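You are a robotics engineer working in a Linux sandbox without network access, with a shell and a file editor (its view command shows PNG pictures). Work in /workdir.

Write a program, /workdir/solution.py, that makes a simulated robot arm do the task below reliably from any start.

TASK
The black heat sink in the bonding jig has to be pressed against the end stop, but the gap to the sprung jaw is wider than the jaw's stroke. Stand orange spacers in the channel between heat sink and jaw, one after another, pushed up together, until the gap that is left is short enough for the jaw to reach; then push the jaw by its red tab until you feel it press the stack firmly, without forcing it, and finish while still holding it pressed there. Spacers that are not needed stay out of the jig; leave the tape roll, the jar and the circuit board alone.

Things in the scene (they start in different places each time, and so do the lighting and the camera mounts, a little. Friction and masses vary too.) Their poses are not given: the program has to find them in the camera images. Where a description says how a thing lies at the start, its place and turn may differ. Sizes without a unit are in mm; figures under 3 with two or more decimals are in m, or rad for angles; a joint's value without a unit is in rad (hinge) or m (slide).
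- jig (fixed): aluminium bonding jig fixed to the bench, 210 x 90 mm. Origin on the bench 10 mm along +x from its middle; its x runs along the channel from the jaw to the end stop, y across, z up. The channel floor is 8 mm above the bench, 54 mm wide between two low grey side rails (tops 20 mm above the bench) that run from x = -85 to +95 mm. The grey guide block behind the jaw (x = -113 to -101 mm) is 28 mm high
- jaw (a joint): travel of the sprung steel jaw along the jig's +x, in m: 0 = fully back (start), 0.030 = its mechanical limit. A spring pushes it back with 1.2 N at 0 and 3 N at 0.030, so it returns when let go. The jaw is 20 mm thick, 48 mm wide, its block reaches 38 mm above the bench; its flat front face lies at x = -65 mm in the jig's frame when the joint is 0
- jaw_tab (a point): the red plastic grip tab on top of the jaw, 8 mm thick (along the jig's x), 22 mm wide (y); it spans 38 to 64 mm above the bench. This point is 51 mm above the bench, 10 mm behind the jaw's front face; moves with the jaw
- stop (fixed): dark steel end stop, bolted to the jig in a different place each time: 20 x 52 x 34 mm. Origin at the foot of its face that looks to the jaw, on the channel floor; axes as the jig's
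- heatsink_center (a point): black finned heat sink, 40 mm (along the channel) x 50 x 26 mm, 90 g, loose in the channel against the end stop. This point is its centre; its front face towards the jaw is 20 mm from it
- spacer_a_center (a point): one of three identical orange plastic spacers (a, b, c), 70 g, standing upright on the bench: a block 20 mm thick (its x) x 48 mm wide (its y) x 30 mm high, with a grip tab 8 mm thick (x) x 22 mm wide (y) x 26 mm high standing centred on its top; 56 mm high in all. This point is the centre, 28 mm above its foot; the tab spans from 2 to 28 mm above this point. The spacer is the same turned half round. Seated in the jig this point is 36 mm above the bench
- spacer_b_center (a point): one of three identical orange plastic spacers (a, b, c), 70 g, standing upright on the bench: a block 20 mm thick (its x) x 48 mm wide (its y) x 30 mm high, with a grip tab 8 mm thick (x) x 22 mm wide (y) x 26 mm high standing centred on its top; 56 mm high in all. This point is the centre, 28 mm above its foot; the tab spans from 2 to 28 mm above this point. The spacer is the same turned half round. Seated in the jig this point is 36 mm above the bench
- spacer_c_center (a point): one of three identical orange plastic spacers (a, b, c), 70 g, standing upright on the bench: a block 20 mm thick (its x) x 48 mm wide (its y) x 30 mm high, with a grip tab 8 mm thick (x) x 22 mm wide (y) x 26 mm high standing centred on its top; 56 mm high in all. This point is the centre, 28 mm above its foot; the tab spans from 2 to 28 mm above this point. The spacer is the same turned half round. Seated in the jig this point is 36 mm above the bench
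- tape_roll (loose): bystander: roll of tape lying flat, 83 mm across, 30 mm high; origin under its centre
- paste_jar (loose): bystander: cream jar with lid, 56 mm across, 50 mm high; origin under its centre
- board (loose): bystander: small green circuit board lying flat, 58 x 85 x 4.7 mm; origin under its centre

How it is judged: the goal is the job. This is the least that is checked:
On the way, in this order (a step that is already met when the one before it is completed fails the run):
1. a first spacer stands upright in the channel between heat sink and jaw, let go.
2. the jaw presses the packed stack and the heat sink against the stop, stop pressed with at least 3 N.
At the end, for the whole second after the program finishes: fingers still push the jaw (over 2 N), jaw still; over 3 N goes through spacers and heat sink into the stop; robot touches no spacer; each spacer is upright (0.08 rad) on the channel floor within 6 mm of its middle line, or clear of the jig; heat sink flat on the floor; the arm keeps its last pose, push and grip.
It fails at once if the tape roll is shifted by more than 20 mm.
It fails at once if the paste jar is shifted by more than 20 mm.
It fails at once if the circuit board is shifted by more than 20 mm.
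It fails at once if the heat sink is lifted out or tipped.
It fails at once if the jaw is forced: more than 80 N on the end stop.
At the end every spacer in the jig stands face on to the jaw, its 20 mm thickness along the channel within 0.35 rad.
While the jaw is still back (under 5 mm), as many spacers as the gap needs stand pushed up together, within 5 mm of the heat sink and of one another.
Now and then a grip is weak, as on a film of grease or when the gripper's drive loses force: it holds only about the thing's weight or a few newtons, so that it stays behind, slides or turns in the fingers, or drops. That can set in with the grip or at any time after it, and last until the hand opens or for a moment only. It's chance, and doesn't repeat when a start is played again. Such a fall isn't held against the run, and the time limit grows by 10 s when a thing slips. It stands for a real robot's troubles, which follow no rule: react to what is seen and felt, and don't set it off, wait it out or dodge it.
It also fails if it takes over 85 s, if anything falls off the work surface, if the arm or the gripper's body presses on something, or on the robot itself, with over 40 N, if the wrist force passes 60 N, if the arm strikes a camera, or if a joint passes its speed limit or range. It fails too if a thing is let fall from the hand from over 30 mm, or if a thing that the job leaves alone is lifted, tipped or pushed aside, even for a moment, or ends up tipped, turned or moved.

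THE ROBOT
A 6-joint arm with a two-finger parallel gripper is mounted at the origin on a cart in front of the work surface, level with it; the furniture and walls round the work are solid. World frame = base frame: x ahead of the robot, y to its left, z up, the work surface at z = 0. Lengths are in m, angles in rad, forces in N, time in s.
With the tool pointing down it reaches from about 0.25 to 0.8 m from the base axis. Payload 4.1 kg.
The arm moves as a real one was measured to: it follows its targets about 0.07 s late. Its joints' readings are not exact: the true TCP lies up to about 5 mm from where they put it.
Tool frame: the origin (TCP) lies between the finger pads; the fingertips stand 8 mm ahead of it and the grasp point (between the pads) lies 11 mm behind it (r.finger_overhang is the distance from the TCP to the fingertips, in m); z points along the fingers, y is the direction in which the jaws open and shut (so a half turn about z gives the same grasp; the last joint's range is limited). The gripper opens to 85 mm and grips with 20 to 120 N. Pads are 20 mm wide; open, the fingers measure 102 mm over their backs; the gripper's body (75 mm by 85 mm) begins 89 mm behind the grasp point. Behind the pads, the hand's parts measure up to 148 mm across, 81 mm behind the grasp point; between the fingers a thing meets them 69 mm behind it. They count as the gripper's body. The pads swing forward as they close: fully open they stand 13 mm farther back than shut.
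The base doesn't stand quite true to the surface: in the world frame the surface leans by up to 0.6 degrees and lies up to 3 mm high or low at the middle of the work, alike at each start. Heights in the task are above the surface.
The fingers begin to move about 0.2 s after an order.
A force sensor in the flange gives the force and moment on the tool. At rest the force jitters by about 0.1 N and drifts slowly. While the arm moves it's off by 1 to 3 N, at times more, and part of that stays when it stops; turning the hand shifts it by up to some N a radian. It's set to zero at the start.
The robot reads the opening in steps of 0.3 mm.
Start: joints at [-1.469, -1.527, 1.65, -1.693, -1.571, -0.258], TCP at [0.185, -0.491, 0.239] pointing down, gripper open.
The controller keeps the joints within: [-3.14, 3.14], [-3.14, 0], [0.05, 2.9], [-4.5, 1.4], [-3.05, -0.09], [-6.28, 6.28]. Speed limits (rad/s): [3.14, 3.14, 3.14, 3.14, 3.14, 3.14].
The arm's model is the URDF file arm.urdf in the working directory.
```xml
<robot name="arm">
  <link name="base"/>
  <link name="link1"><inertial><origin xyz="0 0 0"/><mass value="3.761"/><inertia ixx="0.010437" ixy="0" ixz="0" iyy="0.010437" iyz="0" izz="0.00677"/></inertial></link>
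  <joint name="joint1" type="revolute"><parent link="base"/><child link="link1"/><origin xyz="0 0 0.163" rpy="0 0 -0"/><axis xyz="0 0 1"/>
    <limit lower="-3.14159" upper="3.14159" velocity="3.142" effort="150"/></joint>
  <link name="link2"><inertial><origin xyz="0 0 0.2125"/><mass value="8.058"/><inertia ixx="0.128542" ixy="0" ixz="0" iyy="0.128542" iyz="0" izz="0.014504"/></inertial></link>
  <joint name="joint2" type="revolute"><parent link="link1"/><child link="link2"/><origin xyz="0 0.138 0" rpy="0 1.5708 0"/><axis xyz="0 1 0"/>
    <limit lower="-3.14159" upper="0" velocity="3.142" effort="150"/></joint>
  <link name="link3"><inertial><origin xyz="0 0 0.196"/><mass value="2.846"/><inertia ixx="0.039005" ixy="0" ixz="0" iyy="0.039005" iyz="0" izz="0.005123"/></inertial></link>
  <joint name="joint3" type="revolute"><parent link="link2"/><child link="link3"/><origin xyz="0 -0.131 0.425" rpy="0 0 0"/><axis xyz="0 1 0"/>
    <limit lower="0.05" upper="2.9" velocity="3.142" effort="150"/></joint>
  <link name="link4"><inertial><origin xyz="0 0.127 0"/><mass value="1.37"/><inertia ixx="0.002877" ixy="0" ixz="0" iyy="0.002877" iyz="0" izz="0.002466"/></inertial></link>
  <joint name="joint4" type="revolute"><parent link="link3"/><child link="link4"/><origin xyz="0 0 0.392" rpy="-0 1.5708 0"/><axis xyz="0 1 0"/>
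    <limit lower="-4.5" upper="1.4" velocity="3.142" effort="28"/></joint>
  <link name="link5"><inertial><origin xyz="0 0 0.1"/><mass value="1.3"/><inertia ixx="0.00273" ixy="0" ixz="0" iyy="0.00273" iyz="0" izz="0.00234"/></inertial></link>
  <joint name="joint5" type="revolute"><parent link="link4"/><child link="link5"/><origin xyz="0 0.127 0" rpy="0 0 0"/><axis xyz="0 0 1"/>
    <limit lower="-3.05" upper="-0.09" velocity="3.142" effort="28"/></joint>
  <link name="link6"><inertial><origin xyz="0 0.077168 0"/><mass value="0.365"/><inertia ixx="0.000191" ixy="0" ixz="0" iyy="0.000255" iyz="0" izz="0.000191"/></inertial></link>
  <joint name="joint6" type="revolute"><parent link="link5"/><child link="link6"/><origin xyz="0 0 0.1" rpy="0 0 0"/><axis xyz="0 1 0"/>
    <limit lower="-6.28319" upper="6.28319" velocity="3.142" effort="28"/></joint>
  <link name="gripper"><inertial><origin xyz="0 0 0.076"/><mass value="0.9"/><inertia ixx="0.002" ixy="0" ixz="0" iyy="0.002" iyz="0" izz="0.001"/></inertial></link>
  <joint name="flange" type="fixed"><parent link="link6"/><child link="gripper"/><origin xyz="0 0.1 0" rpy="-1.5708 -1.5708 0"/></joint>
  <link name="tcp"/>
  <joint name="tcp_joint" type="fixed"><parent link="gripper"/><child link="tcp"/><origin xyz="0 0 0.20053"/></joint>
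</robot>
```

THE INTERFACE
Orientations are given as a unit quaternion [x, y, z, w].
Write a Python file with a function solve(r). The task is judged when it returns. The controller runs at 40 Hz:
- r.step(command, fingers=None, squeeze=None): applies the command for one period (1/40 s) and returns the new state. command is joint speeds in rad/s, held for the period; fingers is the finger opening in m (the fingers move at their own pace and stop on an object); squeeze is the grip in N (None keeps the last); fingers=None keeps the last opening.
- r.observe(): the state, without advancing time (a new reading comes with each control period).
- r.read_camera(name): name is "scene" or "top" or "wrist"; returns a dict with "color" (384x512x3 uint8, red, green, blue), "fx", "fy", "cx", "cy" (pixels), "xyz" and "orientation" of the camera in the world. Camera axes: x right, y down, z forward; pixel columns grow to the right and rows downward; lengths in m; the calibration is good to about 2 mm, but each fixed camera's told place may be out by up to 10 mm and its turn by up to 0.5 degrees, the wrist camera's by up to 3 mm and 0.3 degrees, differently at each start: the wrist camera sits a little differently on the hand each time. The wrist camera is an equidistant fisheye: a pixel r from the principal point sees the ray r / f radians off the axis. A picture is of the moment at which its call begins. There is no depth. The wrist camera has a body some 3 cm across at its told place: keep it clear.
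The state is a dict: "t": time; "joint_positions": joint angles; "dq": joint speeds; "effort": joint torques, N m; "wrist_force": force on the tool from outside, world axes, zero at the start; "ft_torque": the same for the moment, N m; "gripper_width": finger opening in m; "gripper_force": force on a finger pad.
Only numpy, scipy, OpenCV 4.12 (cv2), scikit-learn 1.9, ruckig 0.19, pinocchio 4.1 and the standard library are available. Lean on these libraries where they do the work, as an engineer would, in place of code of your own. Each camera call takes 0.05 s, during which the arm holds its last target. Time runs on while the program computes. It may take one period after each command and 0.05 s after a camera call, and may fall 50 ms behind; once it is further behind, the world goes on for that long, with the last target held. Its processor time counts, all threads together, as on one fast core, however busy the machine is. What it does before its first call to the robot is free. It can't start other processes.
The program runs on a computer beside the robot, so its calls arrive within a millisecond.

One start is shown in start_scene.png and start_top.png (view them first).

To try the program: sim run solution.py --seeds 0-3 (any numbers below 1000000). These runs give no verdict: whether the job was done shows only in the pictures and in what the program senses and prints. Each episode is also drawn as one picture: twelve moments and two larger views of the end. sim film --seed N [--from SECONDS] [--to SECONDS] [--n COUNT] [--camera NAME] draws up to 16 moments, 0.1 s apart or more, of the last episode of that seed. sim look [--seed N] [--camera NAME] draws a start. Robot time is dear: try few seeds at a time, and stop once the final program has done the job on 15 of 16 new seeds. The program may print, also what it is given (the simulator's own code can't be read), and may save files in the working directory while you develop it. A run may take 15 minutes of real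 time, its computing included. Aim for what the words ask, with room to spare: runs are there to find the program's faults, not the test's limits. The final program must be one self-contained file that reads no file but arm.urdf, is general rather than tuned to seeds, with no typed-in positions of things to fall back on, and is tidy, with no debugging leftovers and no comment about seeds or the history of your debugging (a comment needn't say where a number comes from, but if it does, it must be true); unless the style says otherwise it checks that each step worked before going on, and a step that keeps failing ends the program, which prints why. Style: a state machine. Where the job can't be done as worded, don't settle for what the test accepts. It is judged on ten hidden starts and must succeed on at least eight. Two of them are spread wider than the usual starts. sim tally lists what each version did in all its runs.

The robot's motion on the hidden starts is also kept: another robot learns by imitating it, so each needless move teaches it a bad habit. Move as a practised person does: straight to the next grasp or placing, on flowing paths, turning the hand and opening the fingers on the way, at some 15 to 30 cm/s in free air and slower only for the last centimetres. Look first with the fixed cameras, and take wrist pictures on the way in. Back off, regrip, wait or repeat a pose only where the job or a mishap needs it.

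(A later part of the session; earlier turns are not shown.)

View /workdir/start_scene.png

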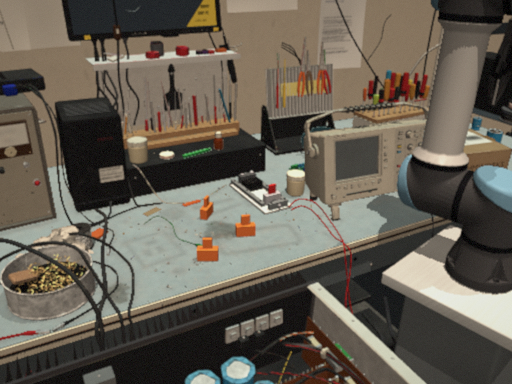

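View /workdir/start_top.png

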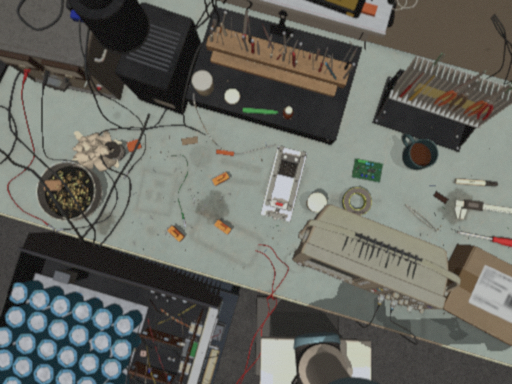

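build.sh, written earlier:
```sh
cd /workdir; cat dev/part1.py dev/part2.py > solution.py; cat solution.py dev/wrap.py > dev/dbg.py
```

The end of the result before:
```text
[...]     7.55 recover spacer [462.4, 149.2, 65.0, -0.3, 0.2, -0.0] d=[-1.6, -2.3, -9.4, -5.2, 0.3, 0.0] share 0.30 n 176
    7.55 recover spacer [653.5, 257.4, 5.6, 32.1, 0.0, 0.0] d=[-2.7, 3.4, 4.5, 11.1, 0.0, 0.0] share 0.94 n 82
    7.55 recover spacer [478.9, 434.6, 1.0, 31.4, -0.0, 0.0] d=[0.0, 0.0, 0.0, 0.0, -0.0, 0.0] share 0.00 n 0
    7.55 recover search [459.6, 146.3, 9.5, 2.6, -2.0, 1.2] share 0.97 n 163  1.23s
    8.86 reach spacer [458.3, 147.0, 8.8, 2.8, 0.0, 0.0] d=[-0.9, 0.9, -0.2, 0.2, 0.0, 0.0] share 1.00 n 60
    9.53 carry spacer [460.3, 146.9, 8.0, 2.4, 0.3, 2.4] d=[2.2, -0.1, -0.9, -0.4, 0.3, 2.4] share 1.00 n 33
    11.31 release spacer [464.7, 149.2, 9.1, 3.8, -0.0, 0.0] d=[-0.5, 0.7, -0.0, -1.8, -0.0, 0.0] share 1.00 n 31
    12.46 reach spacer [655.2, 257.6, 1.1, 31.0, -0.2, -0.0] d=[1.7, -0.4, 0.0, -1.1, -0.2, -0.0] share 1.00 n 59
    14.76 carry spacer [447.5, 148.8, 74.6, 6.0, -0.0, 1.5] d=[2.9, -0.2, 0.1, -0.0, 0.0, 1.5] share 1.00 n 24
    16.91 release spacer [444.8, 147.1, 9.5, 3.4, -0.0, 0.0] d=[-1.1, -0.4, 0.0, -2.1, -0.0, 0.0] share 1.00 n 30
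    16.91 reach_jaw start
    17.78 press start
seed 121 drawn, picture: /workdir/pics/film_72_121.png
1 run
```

```bash
cd /workdir; python - <<'E'
import sys;sys.path.insert(0,'dev');from ed import F
f=F('dev/part2.py')
f.rep("def on_jig(self, pose):","def on_jig(self, pose, margin=2 * MM):")
f.rep("[(self.jig.pose, JIG_PLATE)], 2 * MM)","[(self.jig.pose, JIG_PLATE)], margin)")
f.rep("if self.on_jig(self.spacers[i])]","if self.on_jig(self.spacers[i], 8 * MM)]")
f.rep("the spacer has turned in the fingers","the spacer is no longer held as it was grasped")
E
sh dev/build.sh; sim run solution.py --seeds 1000-1015 | tee dev/final1.txt | grep -v drawn
```

```text
seed 1000: ran (18.05 s)
  peaks (forces smoothed over 0.04 s; joint_speed as a share of its limit): {'wrist_N': 18.87, 'joint_speed': 0.61}
  printed:
    Done: 2 spacer(s) in a gap of 59.0 mm, jaw pushed with 15 N.
seed 1001: ran (17.27 s)
  peaks (forces smoothed over 0.04 s; joint_speed as a share of its limit): {'wrist_N': 20.74, 'joint_speed': 0.59}
  printed:
    Done: 2 spacer(s) in a gap of 58.8 mm, jaw pushed with 16 N.
seed 1002: ran (18.05 s)
  peaks (forces smoothed over 0.04 s; joint_speed as a share of its limit): {'wrist_N': 17.63, 'joint_speed': 0.28}
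  printed:
    Done: 2 spacer(s) in a gap of 49.3 mm, jaw pushed with 14 N.
seed 1003: ran (24.02 s, 0.05 s of it while the program computed)
  peaks (forces smoothed over 0.04 s; joint_speed as a share of its limit): {'wrist_N': 20.64, 'joint_speed': 0.41}
  printed:
    No floor was felt under the spacer.
    Done: 3 spacer(s) in a gap of 71.5 mm, jaw pushed with 15 N.
seed 1004: ran (17.77 s)
  peaks (forces smoothed over 0.04 s; joint_speed as a share of its limit): {'wrist_N': 19.69, 'joint_speed': 0.24}
  printed:
    Done: 2 spacer(s) in a gap of 64.5 mm, jaw pushed with 16 N.
seed 1005: ran (24.4 s, 0.05 s of it while the program computed)
  peaks (forces smoothed over 0.04 s; joint_speed as a share of its limit): {'wrist_N': 19.57, 'joint_speed': 0.27}
  printed:
    Done: 3 spacer(s) in a gap of 75.5 mm, jaw pushed with 16 N.
seed 1006: ran (24.37 s)
  peaks (forces smoothed over 0.04 s; joint_speed as a share of its limit): {'wrist_N': 19.01, 'joint_speed': 0.64}
  printed:
    Done: 3 spacer(s) in a gap of 73.6 mm, jaw pushed with 15 N.
seed 1007: ran (11.97 s)
  peaks (forces smoothed over 0.04 s; joint_speed as a share of its limit): {'wrist_N': 19.36, 'joint_speed': 0.23}
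  printed:
    Done: 1 spacer(s) in a gap of 38.0 mm, jaw pushed with 15 N.
seed 1008: ran (22.77 s)
  peaks (forces smoothed over 0.04 s; joint_speed as a share of its limit): {'wrist_N': 21.35, 'joint_speed': 0.6}
  printed:
    Done: 3 spacer(s) in a gap of 83.7 mm, jaw pushed with 17 N.
seed 1009: ran (22.96 s, 0.06 s of it while the program computed)
  peaks (forces smoothed over 0.04 s; joint_speed as a share of its limit): {'wrist_N': 25.66, 'joint_speed': 0.32}
  printed:
    Done: 3 spacer(s) in a gap of 75.6 mm, jaw pushed with 17 N.
seed 1010: ran (29.82 s)
  peaks (forces smoothed over 0.04 s; joint_speed as a share of its limit): {'wrist_N': 20.05, 'joint_speed': 0.41}
  printed:
    7.0 s, carry: the jig does not show in the wrist picture
    No floor was felt under the spacer.
    Done: 3 spacer(s) in a gap of 76.6 mm, jaw pushed with 16 N.
seed 1011: ran (16.09 s, 0.37 s of it while the program computed)
  peaks (forces smoothed over 0.04 s; joint_speed as a share of its limit): {'wrist_N': 20.26, 'joint_speed': 0.26}
  printed:
    6.0 s, carry: the spacer slipped out of the fingers
    Done: 1 spacer(s) in a gap of 36.5 mm, jaw pushed with 16 N.
seed 1012: ran (17.72 s)
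  peaks (forces smoothed over 0.04 s; joint_speed as a share of its limit): {'wrist_N': 20.69, 'joint_speed': 0.57}
  printed:
    Done: 2 spacer(s) in a gap of 52.5 mm, jaw pushed with 15 N.
seed 1013: ran (24.72 s)
  peaks (forces smoothed over 0.04 s; joint_speed as a share of its limit): {'wrist_N': 18.73, 'joint_speed': 0.35}
  printed:
    No floor was felt under the spacer.
    Done: 3 spacer(s) in a gap of 69.3 mm, jaw pushed with 15 N.
seed 1014: ran (18.12 s)
  peaks (forces smoothed over 0.04 s; joint_speed as a share of its limit): {'wrist_N': 18.75, 'joint_speed': 0.58}
  printed:
    Done: 2 spacer(s) in a gap of 68.4 mm, jaw pushed with 15 N.
seed 1015: ran (18.35 s)
  peaks (forces smoothed over 0.04 s; joint_speed as a share of its limit): {'wrist_N': 22.85, 'joint_speed': 0.58}
  printed:
    No floor was felt under the spacer.
    Done: 2 spacer(s) in a gap of 65.4 mm, jaw pushed with 17 N.
16 run
```

```bash
cd /workdir; cat > dev/ends.py <<'E'
import sys,re,cv2,numpy as np
ims=[]
for s,p in re.findall(r'seed (\d+) drawn, picture: (\S+)',open(sys.argv[1]).read()):
    im=cv2.imread(p);a=cv2.resize(im[740:990,175:425],None,fx=1.9,fy=1.9,interpolation=cv2.INTER_CUBIC);cv2.putText(a,s,(5,25),0,.8,(0,255,255),2);ims.append(a)
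while len(ims)%4:ims.append(ims[0]*0)
cv2.imwrite('pics/b.png',np.vstack([np.hstack(ims[i:i+4]) for i in range(0,len(ims),4)]))
E
python dev/ends.py dev/final1.txt; mv data/r_* data/old; sim run dev/dbg.py --seeds 1010; sim run dev/dbg.py --seeds 1013; python dev/stats.py data/r_*
```

View /workdir/pics/b.png

```text
seed 1010: ran (30.35 s)
  peaks (forces smoothed over 0.04 s; joint_speed as a share of its limit): {'wrist_N': 21.09, 'joint_speed': 0.41}
  printed:
    7.0 s, carry: the jig does not show in the wrist picture
    No floor was felt under the spacer.
    Done: 3 spacer(s) in a gap of 76.6 mm, jaw pushed with 16 N.
    data/r_0.4713_0.1851.pkl
    3.25 enter jig NONE
    3.50 enter jig [599.3, 249.4, -3.9, 26.7] gap 75.55
    4.67 reach spacer [553.0, 389.9, -4.6, 149.4, 0.0, -0.0] d=[-2.7, 3.5, -0.8, 2.7, 0.0, -0.0] share 0.99 n 77
    6.83 carry spacer [595.1, 249.2, 68.7, 29.0, 1.2, -0.1] d=[-1.1, -1.7, -0.8, -0.3, 1.3, -0.1] share 0.96 n 52
    6.83 carry jig NONE
    6.83 carry jig NONE
    7.03 recover start
    7.03 set_aside start
    9.55 recover start
    10.40 recover jig [597.0, 241.8, -5.0, 25.0] gap 76.57
    10.40 recover spacer [493.3, 489.6, -5.0, 97.2, 0.0, 0.0] d=[-6.9, 1.7, 0.0, 2.9, 0.0, 0.0] share 0.91 n 90
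    10.40 recover spacer [590.7, 356.0, -8.3, 26.3, 0.1, -0.0] d=[-1.5, -0.9, -3.3, -0.4, 0.1, -0.0] share 0.95 n 186
    10.40 recover spacer [434.6, 339.3, -4.8, 117.0, -0.1, -0.0] d=[-8.0, 1.0, 0.2, 1.8, -0.1, -0.0] share 0.93 n 70
    10.97 reach spacer [592.5, 355.5, -4.8, 26.8, -0.1, -0.1] d=[1.6, -0.9, 0.2, 0.5, -0.1, -0.1] share 0.99 n 78
    12.78 carry spacer [594.3, 243.3, 68.5, 24.4, -0.1, -0.1] d=[-0.9, -1.7, 0.1, -0.6, -0.1, -0.0] share 0.96 n 52
    12.78 carry jig [596.0, 240.5, -4.3, 25.6] gap 77.02
    14.90 release jig [595.6, 241.4, -1.5, 25.7] gap 76.56
    14.90 release spacer [597.7, 241.4, 6.4, 29.5, 0.0, -0.0] d=[0.6, -0.6, -0.0, 3.8, 0.0, -0.0] share 0.96 n 26
    15.78 reach spacer [433.7, 342.1, -4.7, 116.4, -0.1, -0.1] d=[2.3, 1.9, 0.3, -0.5, -0.1, -0.1] share 0.99 n 81
    17.85 carry spacer [571.1, 236.7, 69.2, 27.6, 0.5, -0.1] d=[-0.3, -1.7, -2.5, -0.6, 0.6, -0.1] share 0.96 n 55
    17.85 carry jig [597.0, 240.5, -4.2, 24.8] gap 76.59
    20.12 release jig [595.7, 242.0, -0.9, 25.7] gap 76.58
    20.12 release spacer [575.5, 236.0, 7.1, 25.1, 0.0, -0.0] d=[-6.5, -0.7, 0.0, -0.5, 0.0, -0.0] share 0.95 n 41
    21.27 reach spacer [494.3, 491.9, -4.8, 98.1, -0.0, -0.1] d=[2.5, 0.4, 0.2, 1.0, -0.0, -0.1] share 0.87 n 91
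    21.27 reach spacer [494.3, 491.9, -4.8, 98.1, -0.0, -0.1] d=[2.5, 0.5, 0.2, 1.0, -0.0, -0.1] share 0.87 n 91
    23.70 carry spacer [552.0, 232.2, 68.6, 26.6, -0.4, -0.1] d=[-0.5, -1.8, -3.8, -0.1, -0.4, -0.1] share 0.96 n 56
    23.70 carry jig [596.2, 240.6, -2.2, 25.4] gap 76.61
    26.38 release jig [595.4, 241.2, -0.3, 25.7] gap 76.57
    26.38 release spacer [558.3, 231.0, 7.8, 22.8, -0.0, -0.1] d=[-1.2, -0.5, 0.0, -2.9, -0.0, -0.1] share 0.95 n 41
    26.38 reach_jaw start
    27.10 press start
seed 1010 drawn, picture: /workdir/pics/film_89_1010.png
1 run
seed 1013: ran (25.37 s)
  peaks (forces smoothed over 0.04 s; joint_speed as a share of its limit): {'wrist_N': 18.38, 'joint_speed': 0.35}
  printed:
    No floor was felt under the spacer.
    Done: 3 spacer(s) in a gap of 69.3 mm, jaw pushed with 15 N.
    data/r_0.4564_0.2015.pkl
seed 1013 drawn, picture: /workdir/pics/film_90_1013.png
1 run
0.4564_0.2015 [dx 4.2 dz -8.1 lift 3.3 F 6,6 g24] [dx 4.2 dz -4.6 lift 8.9 F 6,14 g24] [dx 4.2 dz -3.1 lift 10.0 F 5,14 g24] travel 10.6 pred 9.3 endgrip 7.6
0.4713_0.1851 [dx 3.7 dz -3.8 lift 8.7 F 4,9 g24] [dx 7.3 dz -3.0 lift 8.8 F 1,4 g19] [dx 7.3 dz -7.8 lift 6.7 F 1,3 g15] travel 17.6 pred 16.6 endgrip 8.0
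```

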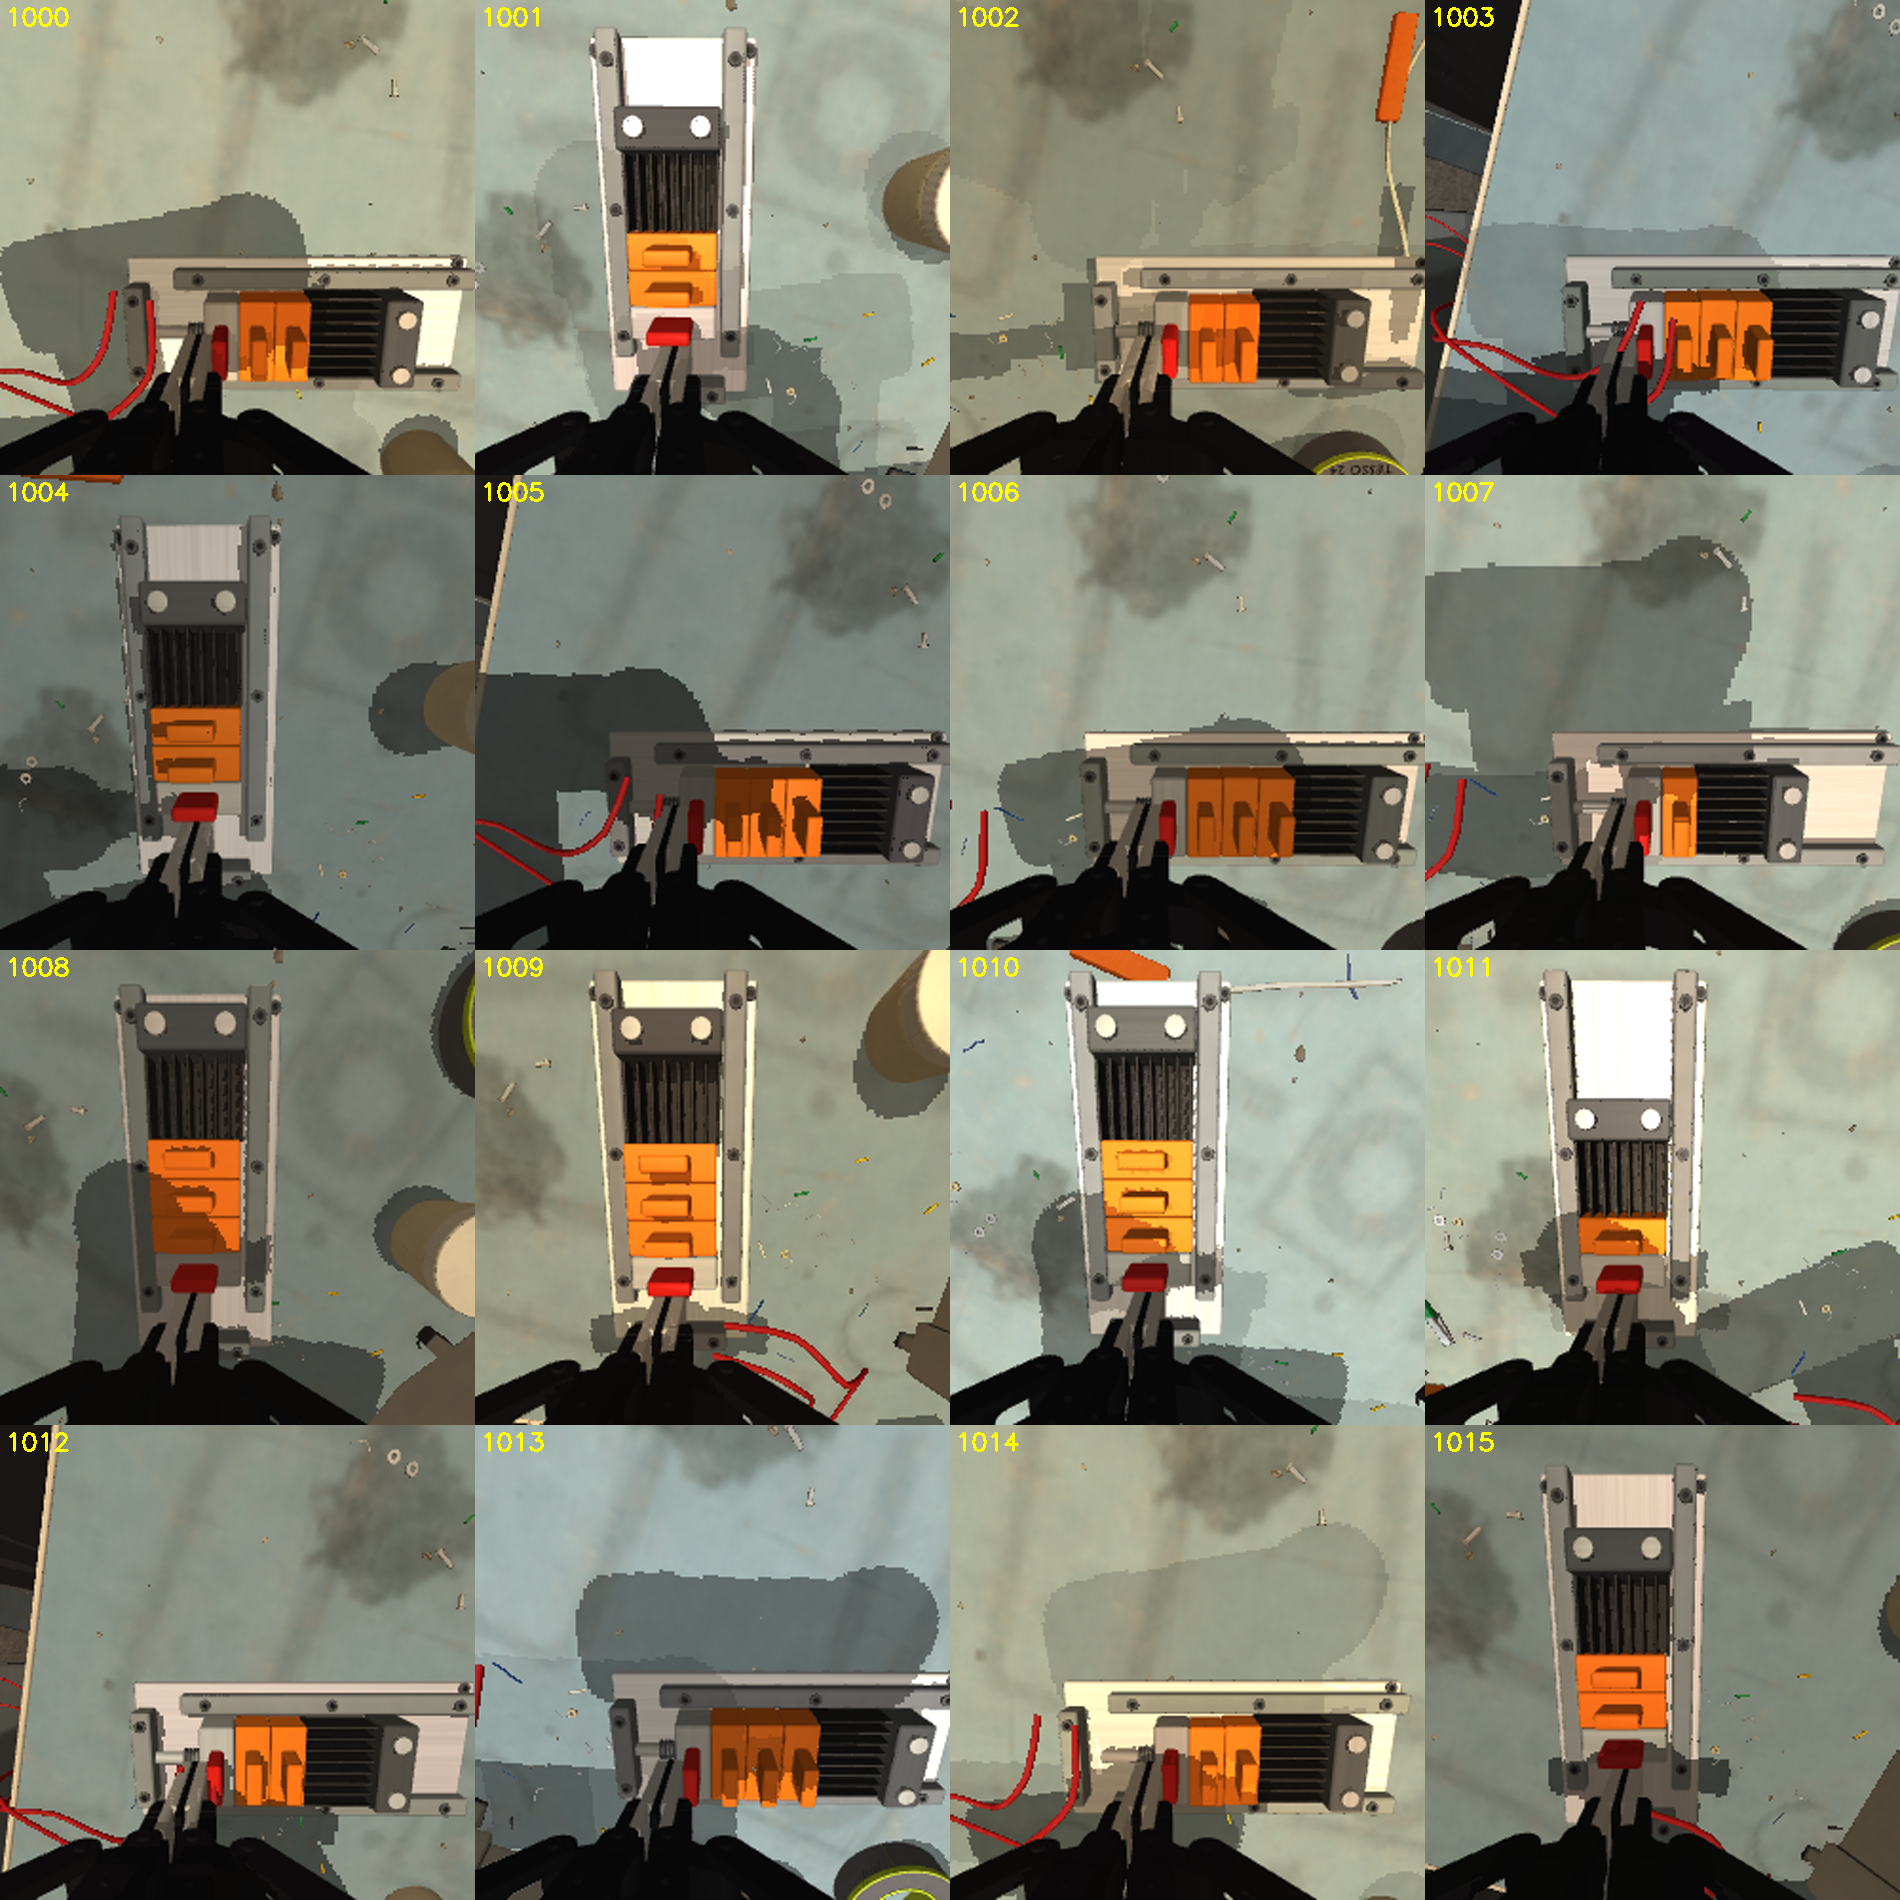

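```bash
cd /workdir && cat dev/part1.py
```

```bash
cd /workdir && cat dev/part2.py | head -420; cat dev/wrap.py dev/show.py
```

```bash
cd /workdir && cat dev/part2.py | tail -n +421
```

```text
"""Pack spacers into the bonding jig, then press the jaw against them.

The top camera gives a rough map of the bench. Wrist pictures taken on the way
in refine it: the jig from its screws, the spacers from their outlines. A held
spacer and the jig are measured in one picture, so that errors of the camera
mount and of the joint readings cancel. Contacts are made by feel.

Lengths are in m, angles in rad, forces in N, times in s.
"""
import itertools
from collections import deque, namedtuple

import cv2
import numpy as np
import pinocchio as pin
import ruckig
from scipy.optimize import least_squares

MM = 1e-3
PERIOD = 1 / 40
UP = np.array([0.0, 0.0, 1.0])


# ------------------------------------------------------------------ geometry

def box(x, y, z):
    """Lower and upper corner of a box whose three ranges are given in mm."""
    return np.sort(np.array([x, y, z], float).T, axis=0) * MM


def frame(xyz=(0, 0, 0), yaw=0.0, pitch=0.0, roll=0.0):
    return pin.SE3(pin.rpy.rpyToMatrix(roll, pitch, yaw), np.array(xyz, float))


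def to_world(pose, points):
    return np.asarray(points) @ pose.rotation.T + pose.translation


def to_local(pose, points):
    return (np.asarray(points) - pose.translation) @ pose.rotation


def yaw_of(pose):
    return np.arctan2(pose.rotation[1, 0], pose.rotation[0, 0])


def tilt_of(pose):
    return np.arccos(np.clip(pose.rotation[2, 2], -1, 1))


def fold(angle):
    """The smallest turn that equals this one but for half turns."""
    return (angle + np.pi / 2) % np.pi - np.pi / 2


def unit(vectors):
    return vectors / np.linalg.norm(vectors, axis=-1, keepdims=True)


def grid(xs, ys, z):
    return np.stack(np.broadcast_arrays(xs[:, None], ys[None, :], z), axis=-1)


def first_hit(eye, points, solids):
    """Where each ray from the eye first meets a solid (1 = at its point, inf = never)."""
    nearest = np.full(len(points), np.inf)
    for pose, corners in solids:
        start = to_local(pose, eye)
        crossings = (corners - start)[:, None] / (to_local(pose, points) - start + 1e-12)
        enter, leave = crossings.min(0).max(1), crossings.max(0).min(1)
        nearest = np.where((enter < leave) & (enter > 0), np.minimum(nearest, enter), nearest)
    return nearest


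def edge_samples(boxes, spacing=2.5 * MM):
    """Points along the boxes' edges, with the normals of the two faces that meet there."""
    samples = []
    for corners, axis, a, b in itertools.product(boxes, range(3), (0, 1), (0, 1)):
        i, j = (axis + 1) % 3, (axis + 2) % 3
        low, high = corners[:, axis] + [2 * MM, -2 * MM]
        for along in np.linspace(low, high, int((high - low) / spacing) + 2):
            sample = np.zeros((3, 3))
            sample[0, [axis, i, j]] = along, corners[a, i], corners[b, j]
            sample[1, i], sample[2, j] = 2 * a - 1, 2 * b - 1
            samples.append(sample)
    return np.array(samples).transpose(1, 0, 2)


# A spacer's frame has its origin under the middle of its foot.
SPACER_THICKNESS = 20 * MM
SPACER_BOXES = [box((-10, 10), (-24, 24), (0, 30)), box((-4, 4), (-11, 11), (30, 56))]
SPACER_EDGES = edge_samples(SPACER_BOXES)
SPACER_MIDDLE = np.array([0, 0, 19]) * MM
SPACER_TAB = np.array([0, 0, 46]) * MM      # where the pads take hold

# The jig, in its own frame.
FLOOR = 8 * MM
JAW_FACE = -65 * MM
JAW_STROKE = 30 * MM
JAW_TAB = np.array([-75, 0, 64]) * MM       # middle of the tab's top
JAW_TAB_BACK = -79 * MM
SINK_LENGTH = 40 * MM
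JIG_PLATE = box((-115, 95), (-45, 45), (0, 8))
JIG_BOXES = [JIG_PLATE,
             box((-85, 95), (27, 39), (8, 20)), box((-85, 95), (-39, -27), (8, 20)),
             box((-85, -65), (-24, 24), (8, 38)), box((-79, -71), (-11, 11), (38, 64)),
             box((-113, -101), (-28, 28), (8, 28))]
SINK_AND_STOP = [box((-40, 0), (-25, 25), (8, 34)), box((0, 20), (-26, 26), (8, 42))]
RAIL_SCREWS = np.array([(x, y, 20.5) for x in (-70, 5, 80) for y in (-33, 33)]) * MM
STOP_BOLTS = np.array([(10, -16, 45), (10, 16, 45)]) * MM      # from the stop's face


# Fixed furniture that the hand must keep out of: the oscilloscope, with its handle.
OSCILLOSCOPE = (frame((0.418, 0.066, 0), -0.36), box((-45, 140), (-400, 22), (0, 250)))


def spacer_solids(poses):
    return [(pose, corners) for pose in poses for corners in SPACER_BOXES]


def hand_solids(tool, opening):
    """Boxes, a little oversize, round the parts of the hand that the wrist camera sees."""
    half = opening / MM / 2
    parts = [box((-40, 17), (-48, 48), (-150, -100))]
    for side in (-1, 1):
        parts.append(box((-13, 13), (side * (half - 3), side * (half + 12)), (-60, 9)))
        parts.append(box((-18, 18), (side * (half - 3), side * 78), (-120, -52)))
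    return [(tool, corners) for corners in parts]


class Jig:
    """The jig's pose, and the x of the stop's face in its frame."""

    def __init__(self, pose, stop):
        self.pose, self.stop = pose, stop

    @property
    def sink_face(self):
        return self.stop - SINK_LENGTH

    @property
    def gap(self):
        return self.sink_face - JAW_FACE

    def solids(self):
        at_stop = self.pose * frame((self.stop, 0, 0))
        return [(self.pose, b) for b in JIG_BOXES] + [(at_stop, b) for b in SINK_AND_STOP]


# -------------------------------------------------------------------- vision

WORK_X, WORK_Y = (0.30, 0.78), (-0.05, 0.66)    # the open part of the bench, which is searched
GAMMA = 2.2
EDGE_BIAS = 0.55        # pixels by which blur makes an orange thing look smaller
BENCH_COLOUR = np.array([120, 135, 132], np.float32)


class View:
    """One picture with its camera model, colour-balanced on the bench."""

    def __init__(self, shot, fisheye=False, hand=()):
        self.image, self.fisheye, self.hand = shot["color"], fisheye, list(hand)
        self.pose = pin.XYZQUATToSE3(np.r_[shot["xyz"], shot["orientation"]])
        self.eye = np.array(shot["xyz"], float)
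        self.focal = np.array([shot["fx"], shot["fy"]])
        self.centre = np.array([shot["cx"], shot["cy"]])
        bench = grid(np.linspace(*WORK_X, 25), np.linspace(*WORK_Y, 25), 0.0).reshape(-1, 3)
        self.gain = np.ones(3, np.float32)
        self.gain = BENCH_COLOUR / np.median(self.sample(bench[self.sees(bench)][None])[0], axis=0)

    def project(self, points):
        p = to_local(self.pose, points)
        if self.fisheye:
            radius = np.hypot(p[..., :1], p[..., 1:2]) + 1e-12
            return p[..., :2] / radius * np.arctan2(radius, p[..., 2:]) * self.focal + self.centre
        return p[..., :2] / p[..., 2:] * self.focal + self.centre

    def sample(self, points):
        """The colours at a two-dimensional array of world points."""
        pixels = self.project(points).astype(np.float32)
        colours = cv2.remap(self.image, pixels, None, cv2.INTER_LINEAR,
                            borderMode=cv2.BORDER_REPLICATE)
        return colours * self.gain

    def sees(self, points, solids=()):
        """Which points lie in the picture, hidden neither by the hand nor by the solids."""
        pixels = self.project(points)
        inside = ((pixels > 4) & (pixels < np.array(self.image.shape[1::-1]) - 5)).all(axis=1)
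        return inside & (first_hit(self.eye, points, self.hand + list(solids)) > 0.99)


def is_orange(colours):
    r, g, b = np.moveaxis(colours, -1, 0)
    return (r - b > 0.125 * (r + g + b + 40)) & (g - b > 0.16 * (r - b)) & (g - b < 0.82 * (r - b))


def redness(colours):
    r, g, b = np.moveaxis(colours, -1, 0)
    return (r - g - np.abs(g - b)) / (r + g + b + 40)


def log_brightness(colours):
    return np.log(colours @ np.ones(3, np.float32) + 40)


def peaks(score, floor, radius):
    """Indices of the local maxima above the floor, the highest first."""
    highest = cv2.dilate(score, np.ones((2 * radius + 1,) * 2, np.uint8))
    found = np.argwhere((score >= highest) & (score > floor))
    return [tuple(index) for index in found[np.argsort(-score[tuple(found.T)])]]


def survey_jig(view, step=2 * MM):
    """The jig, roughly: a red tab, a light channel, and a black heat sink between light rails."""
    points = grid(np.arange(*WORK_X, step), np.arange(*WORK_Y, step), JAW_TAB[2])
    red = redness(view.sample(points))
    red = cv2.GaussianBlur(red, (0, 0), 2) - cv2.GaussianBlur(red, (0, 0), 6)
    xs, ys = np.arange(JAW_FACE, 0.09, step), np.array([-37, -33, -22, -8, 8, 22, 33, 37]) * MM
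    strip = grid(xs, ys, 26 * MM) - JAW_TAB * [1, 1, 0]
    yaws = np.arange(-np.pi, np.pi, 0.04)
    fan = np.concatenate([to_world(frame(yaw=yaw), strip) for yaw in yaws])
    faces, length = np.arange(10, len(xs) - 20), round(SINK_LENGTH / step)
    best, jig = 0.3, None
    for index in peaks(red, 0.04, 8)[:4]:
        tab = points[index] * [1, 1, 0]
        light = log_brightness(view.sample(fan + tab)).reshape(len(yaws), len(xs), -1)
        total = np.cumsum(light, axis=1)
        before = (total[:, faces] - total[:, faces - 10]) / 10
        beyond = (total[:, faces + length] - total[:, faces]) / length
        sink = beyond[..., 2:6].mean(-1)
        contrasts = np.array([before[..., 2:6].mean(-1), beyond[..., :2].mean(-1),
                              beyond[..., 6:].mean(-1)]) - sink
        score = np.prod(np.maximum(contrasts, 0), axis=0) ** (1 / 3)
        turn, face = np.unravel_index(score.argmax(), score.shape)
        if score[turn, face] > best:
            best = score[turn, face]
            pose = frame(tab, yaws[turn]) * frame((-JAW_TAB[0], 0, 0))
            jig = Jig(pose, xs[faces[face]] + SINK_LENGTH)
    return jig


def survey_spacers(view, step=2 * MM):
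    """Rough poses of the standing spacers: orange patches shaped like their footprint."""
    points = grid(np.arange(*WORK_X, step), np.arange(*WORK_Y, step), 25 * MM)
    orange = is_orange(view.sample(points)).astype(np.float32)
    patch = grid(np.arange(-18, 19) * step, np.arange(-18, 19) * step, 0.0)
    yaws, templates = np.arange(-np.pi / 2, np.pi / 2, np.pi / 30), []
    for yaw in yaws:
        outside = (np.abs(to_local(frame(yaw=yaw), patch)) - SPACER_BOXES[0][1])[..., :2].max(-1)
        body, rim = outside < 0, (outside > 3 * MM) & (outside < 8 * MM)
        templates.append((body / body.sum() - rim / rim.sum()).ravel())
    found, shifts = [], np.array(list(itertools.product(range(-3, 4), repeat=2)))
    for index in peaks(cv2.GaussianBlur(orange, (0, 0), 6), 0.3, 8)[:12]:
        crops = [cv2.getRectSubPix(orange, patch.shape[:2], (float(j), float(i))).ravel()
                 for i, j in index + shifts]
        scores = np.array(crops) @ np.array(templates).T
        shift, turn = np.unravel_index(scores.argmax(), scores.shape)
        if scores.max() > 0.72:
            xy = points[index][:2] + shifts[shift] * step
            found.append((scores.max(), frame((*xy, 0), yaws[turn])))
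    return [pose for _, pose in sorted(found, key=lambda item: -item[0])[:3]]


def spot_map(image, sigma):
    """How much each pixel looks like the middle of a dark round spot; lines score nothing."""
    smooth = cv2.GaussianBlur(image, (0, 0), sigma)
    xx, yy, xy = (cv2.Sobel(smooth, -1, *order, scale=sigma ** 2 / 4)
                  for order in ((2, 0), (0, 2), (1, 1)))
    return (xx + yy) / 2 - np.hypot((xx - yy) / 2, xy)


def spot_near(spots, points, index, reach, floor):
    """The world point of the spot within reach of the index, or None."""
    low = np.maximum(np.array(index) - reach, 1)
    window = spots[:-1, :-1][low[0]:index[0] + reach + 1, low[1]:index[1] + reach + 1]
    i, j = low + np.unravel_index(window.argmax(), window.shape)
    around = spots[i - 1:i + 2, j - 1:j + 2]
    if spots[i, j] < max(floor, around.max()):
        return None
    weights = np.maximum(around - 0.6 * spots[i, j], 0)
    return np.tensordot(weights, points[i - 1:i + 2, j - 1:j + 2]) / weights.sum()


def fit_jig(view, jig, spacers, reach):
    """The jig's pose from its rail screws, sought within reach; None if they aren't found."""
    margin = round(reach / MM) + 12
    xs, ys = np.arange(-70 - margin, 81 + margin) * MM, np.arange(-33 - margin, 34 + margin) * MM
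    points = to_world(jig.pose, grid(xs, ys, RAIL_SCREWS[0, 2]))
    spots = spot_map(log_brightness(view.sample(points)), 2.0)
    screws = RAIL_SCREWS[view.sees(to_world(jig.pose, RAIL_SCREWS),
                                   spacer_solids(spacers) + jig.solids())]

    # Slide and turn the pattern of screws over the spots.
    blurred = cv2.GaussianBlur(cv2.dilate(np.clip(spots, 0, 0.06), None), (0, 0), 1)
    size, best, guesses = 2 * (margin - 11) + 1, 0, []
    for turn in np.arange(-0.12, 0.13, 0.02):
        cells = to_world(frame(yaw=turn), screws)[:, :2] - [xs[0], ys[0]]
        cells = np.round(cells / MM).astype(int)
        score = sum((blurred[i:i + size, j:j + size] for i, j in cells - size // 2), np.zeros(1))
        if score.max() > best:
            best = score.max()
            guesses = cells - size // 2 + np.unravel_index(score.argmax(), score.shape)
    found = [spot_near(spots, points, cell, 3, 0.02) for cell in guesses]
    pairs = [(screw, spot) for screw, spot in zip(screws, found) if spot is not None]
    if len(pairs) < 3:
        return None
    model, seen = np.array(pairs).transpose(1, 0, 2)
    pixels = view.project(seen)

    def misfit(x):
        error = view.project(to_world(jig.pose * frame(x[:3] * MM, x[3] / 100), model)) - pixels
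        return np.r_[error.ravel(), x[2] * MM / reach]

    start = np.r_[(to_local(jig.pose, seen) - model).mean(axis=0) / MM, 0]
    x = least_squares(misfit, start, method="lm").x
    fit = least_squares(misfit, x, loss="cauchy", f_scale=0.4, max_nfev=6)
    if np.sum(np.hypot(*fit.fun[:-1].reshape(-1, 2).T) < 0.9) < (4 if reach > 15 * MM else 3):
        return None
    return jig.pose * frame(fit.x[:3] * MM, fit.x[3] / 100)


def find_stop(view, jig, spacers):
    """The x of the stop's face from its two bright bolts; None if they don't show."""
    bolts = STOP_BOLTS + [jig.stop, 0, 0]
    points = grid(bolts[0, 0] + np.arange(-20, 21) * MM, np.arange(-30, 31) * MM, bolts[0, 2])
    spots = spot_map(-log_brightness(view.sample(to_world(jig.pose, points))), 3.0)
    columns = np.round(bolts[:, 1] / MM).astype(int) + 30
    row = 8 + spots[8:-8, columns].min(axis=1).argmax()
    found = [spot_near(spots, points, (row, column), 2, 0.04) for column in columns]
    if not view.sees(to_world(jig.pose, bolts), spacer_solids(spacers)).all() \
            or any(spot is None for spot in found):
        return None
    return np.mean(found, axis=0)[0] - STOP_BOLTS[0, 0]


def match_outline(view, pose, others, solids, reach):
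    """Pair the visible points of a spacer's outline with the orange edge within reach (pixels).

    Returns the points, the normals of the planes through the eye and the edge found
    (per pixel), each point's distance to its plane (pixels), and the count of visible points.
    """
    local, face_a, face_b = SPACER_EDGES
    to_eye = to_local(pose, view.eye) - local
    rim = (np.sum(to_eye * face_a, axis=1) > 0) != (np.sum(to_eye * face_b, axis=1) > 0)
    points = to_world(pose, local[rim])
    along = np.cross(face_a[rim], face_b[rim])
    along *= np.sign(np.sum(np.cross(along, to_eye[rim]) * (face_a + face_b)[rim], axis=1))[:, None]
    along = along @ pose.rotation.T
    pixel = np.linalg.norm(points - view.eye, axis=1, keepdims=True) / view.focal[0]
    outward = unit(np.cross(along, view.eye - points) + 1e-12) * pixel
    beside = points + 2.5 * outward
    free = np.isinf(first_hit(view.eye, beside, spacer_solids([pose, *others])))
    visible = free & view.sees(points - outward, solids) & view.sees(beside)
    if not visible.any():
        return np.zeros((0, 3)), np.zeros((0, 3)), np.zeros(0), 0
    points, along, pixel, outward = (a[visible] for a in (points, along, pixel, outward))

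    steps = np.arange(-reach - 2, reach + 4)
    colours = view.sample(points[:, None] + steps[:, None] * outward[:, None])
    orange = is_orange(colours)
    edges = orange[:, 1:-4] & orange[:, 2:-3] & ~orange[:, 3:-2] & ~orange[:, 4:-1]
    nearest = np.where(edges, np.abs(steps[2:-3] + 0.5), np.inf).argmin(axis=1)
    across = colours[np.arange(len(points))[:, None], nearest[:, None] + np.arange(6)]
    warmth = across[..., 0] ** GAMMA - across[..., 2] ** GAMMA
    inner, outer = warmth[:, :3].max(axis=1, keepdims=True), warmth[:, -1:]
    cover = np.clip((warmth[:, 1:5] - outer) / np.maximum(inner - outer, 1), 0, 1)
    offsets = steps[nearest] + 0.5 + np.clip(cover.sum(axis=1), 1, 3) + EDGE_BIAS

    found = edges.any(axis=1)
    targets = points + offsets[:, None] * outward
    normals = unit(np.cross(along, view.eye - targets)) / pixel
    distances = np.sum(normals * (targets - points), axis=1)
    return points[found], normals[found], distances[found], len(points)


# How far a spacer may be from where it is expected: along and about x, y and z.
RESTING = np.array([10 * MM, 10 * MM, 1 * MM, 0.003, 0.003, 0.3])       # world axes
HELD = np.array([2 * MM, 4 * MM, 1.5 * MM, 0.005, 0.05, 0.01])          # tool axes
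SLIPPED = np.array([4 * MM, 4 * MM, 9 * MM, 0.005, 0.3, 0.1])           # tool axes
SEATED = np.array([5 * MM, 3 * MM, 0.3 * MM, 0.003, 0.003, 0.1])        # its own axes
ASKEW = np.array([3 * MM, 3 * MM, 3 * MM, 0.03, 0.03, 0.03])
ANYHOW = np.array([20 * MM, 20 * MM, 20 * MM, 0.5, 0.5, 0.5])
GOOD_FIT = 0.7

Fit = namedtuple("Fit", "pose share points")


def in_own_axes(freedom, pose):
    return (freedom.reshape(2, 3) @ pose.rotation ** 2).ravel()


def freedom_of(pose):
    """A spacer that rests on a face can only slide and turn on it."""
    return in_own_axes(RESTING, pose) if np.abs(pose.rotation[2]).max() > 0.9999 else ASKEW


def fit_spacer(views, pose, freedom, others, solids, reaches):
    """Fit a spacer's outline to the pictures; share is the part of the visible points that fit."""
    moved = np.zeros(6)
    for reach in reaches:
        matches = [match_outline(view, pose, others, solids, reach) for view in views]
        points, normals, distances = (np.concatenate([m[k] for m in matches]) for k in range(3))
        if len(points) < 8:
            return Fit(pose, 0.0, 0)
        normals = normals @ pose.rotation
        slopes = np.c_[normals, np.cross(to_local(pose, points) - SPACER_TAB, normals)] * freedom
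        matrix, wanted = np.r_[slopes, np.eye(6)], np.r_[distances, -moved]
        fit = least_squares(lambda x: matrix @ x - wanted, np.zeros(6), lambda x: matrix,
                            loss="soft_l1", f_scale=reach / 6, max_nfev=8)
        moved += fit.x
        shift, turn = np.split(fit.x * freedom, 2)
        pose = pose * pin.SE3(pin.exp3(turn), SPACER_TAB + shift) * frame(-SPACER_TAB)
    visible = sum(m[3] for m in matches)
    return Fit(pose, np.sum(np.abs(fit.fun[:-6]) < 1.2) / visible, visible)


def align_on_tab(view, jig):
    """Shift a fixed camera's picture so that it shows the jaw's tab where the jig has it."""
    tab = JAW_TAB - 13 * MM * UP
    span = np.arange(-50, 51) * MM
    points = to_world(jig.pose, grid(tab[0] + span, span, tab[2]))
    red = cv2.GaussianBlur(np.maximum(redness(view.sample(points)), 0), (0, 0), 8)
    seen = points[np.unravel_index(red.argmax(), red.shape)]
    view.centre = view.centre + view.project(seen) - view.project(to_world(jig.pose, tab))


def search_spacer(views, near, others, jig, step=2 * MM):
    """The best fit of a spacer, lying anyhow, to the orange that the others don't explain."""
    view, solids, bench = views[0], jig.solids(), jig.pose.translation[2]
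    span = np.arange(-0.2, 0.2, step)
    points = grid(near[0] + span, near[1] + span, bench + 20 * MM)
    orange = is_orange(view.sample(points))
    swollen = [(pose, corners + [[-2 * MM], [2 * MM]]) for pose, corners in spacer_solids(others)]
    unexplained = np.isinf(first_hit(view.eye, points[orange], swollen))
    orange[orange] = unexplained & view.sees(points[orange])
    count, labels = cv2.connectedComponents(orange.astype(np.uint8))
    patches = sorted((points[labels == label] for label in range(1, count)), key=len, reverse=True)
    # Standing, on a face and on an end: the pitch, the roll and the height of its middle.
    rests = ((0, 0, 20 * MM), (np.pi / 2, 0, 12 * MM), (0, np.pi / 2, 24 * MM))

    def nearness(pose):
        matches = [match_outline(v, pose, others, solids, 8) for v in views]
        return sum(np.exp(-(m[2] / 3) ** 2).sum() - 0.3 * m[3] for m in matches)

    fits = []
    for patch in patches[:3]:
        if len(patch) * step ** 2 < 200 * MM ** 2:
            break
        ray = patch.mean(axis=0) - view.eye
        guesses = [frame(view.eye + ray * (bench + height + raised - view.eye[2]) / ray[2],
                         yaw, pitch, roll) * frame(-SPACER_MIDDLE)
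                   for pitch, roll, height in rests for raised in (0, 14 * MM)
                   for yaw in np.arange(0, 2 * np.pi if pitch or roll else np.pi, np.pi / 6)]
        fits += [fit_spacer(views, guess, ANYHOW, others, solids, (12, 8, 5, 3, 3))
                 for guess in sorted(guesses, key=nearness, reverse=True)[:8]]
        if max(fit.share for fit in fits) > 0.9:
            break
    return max(fits, key=lambda fit: (fit.share - 0.5) * fit.points, default=Fit(None, 0.0, 0))
```

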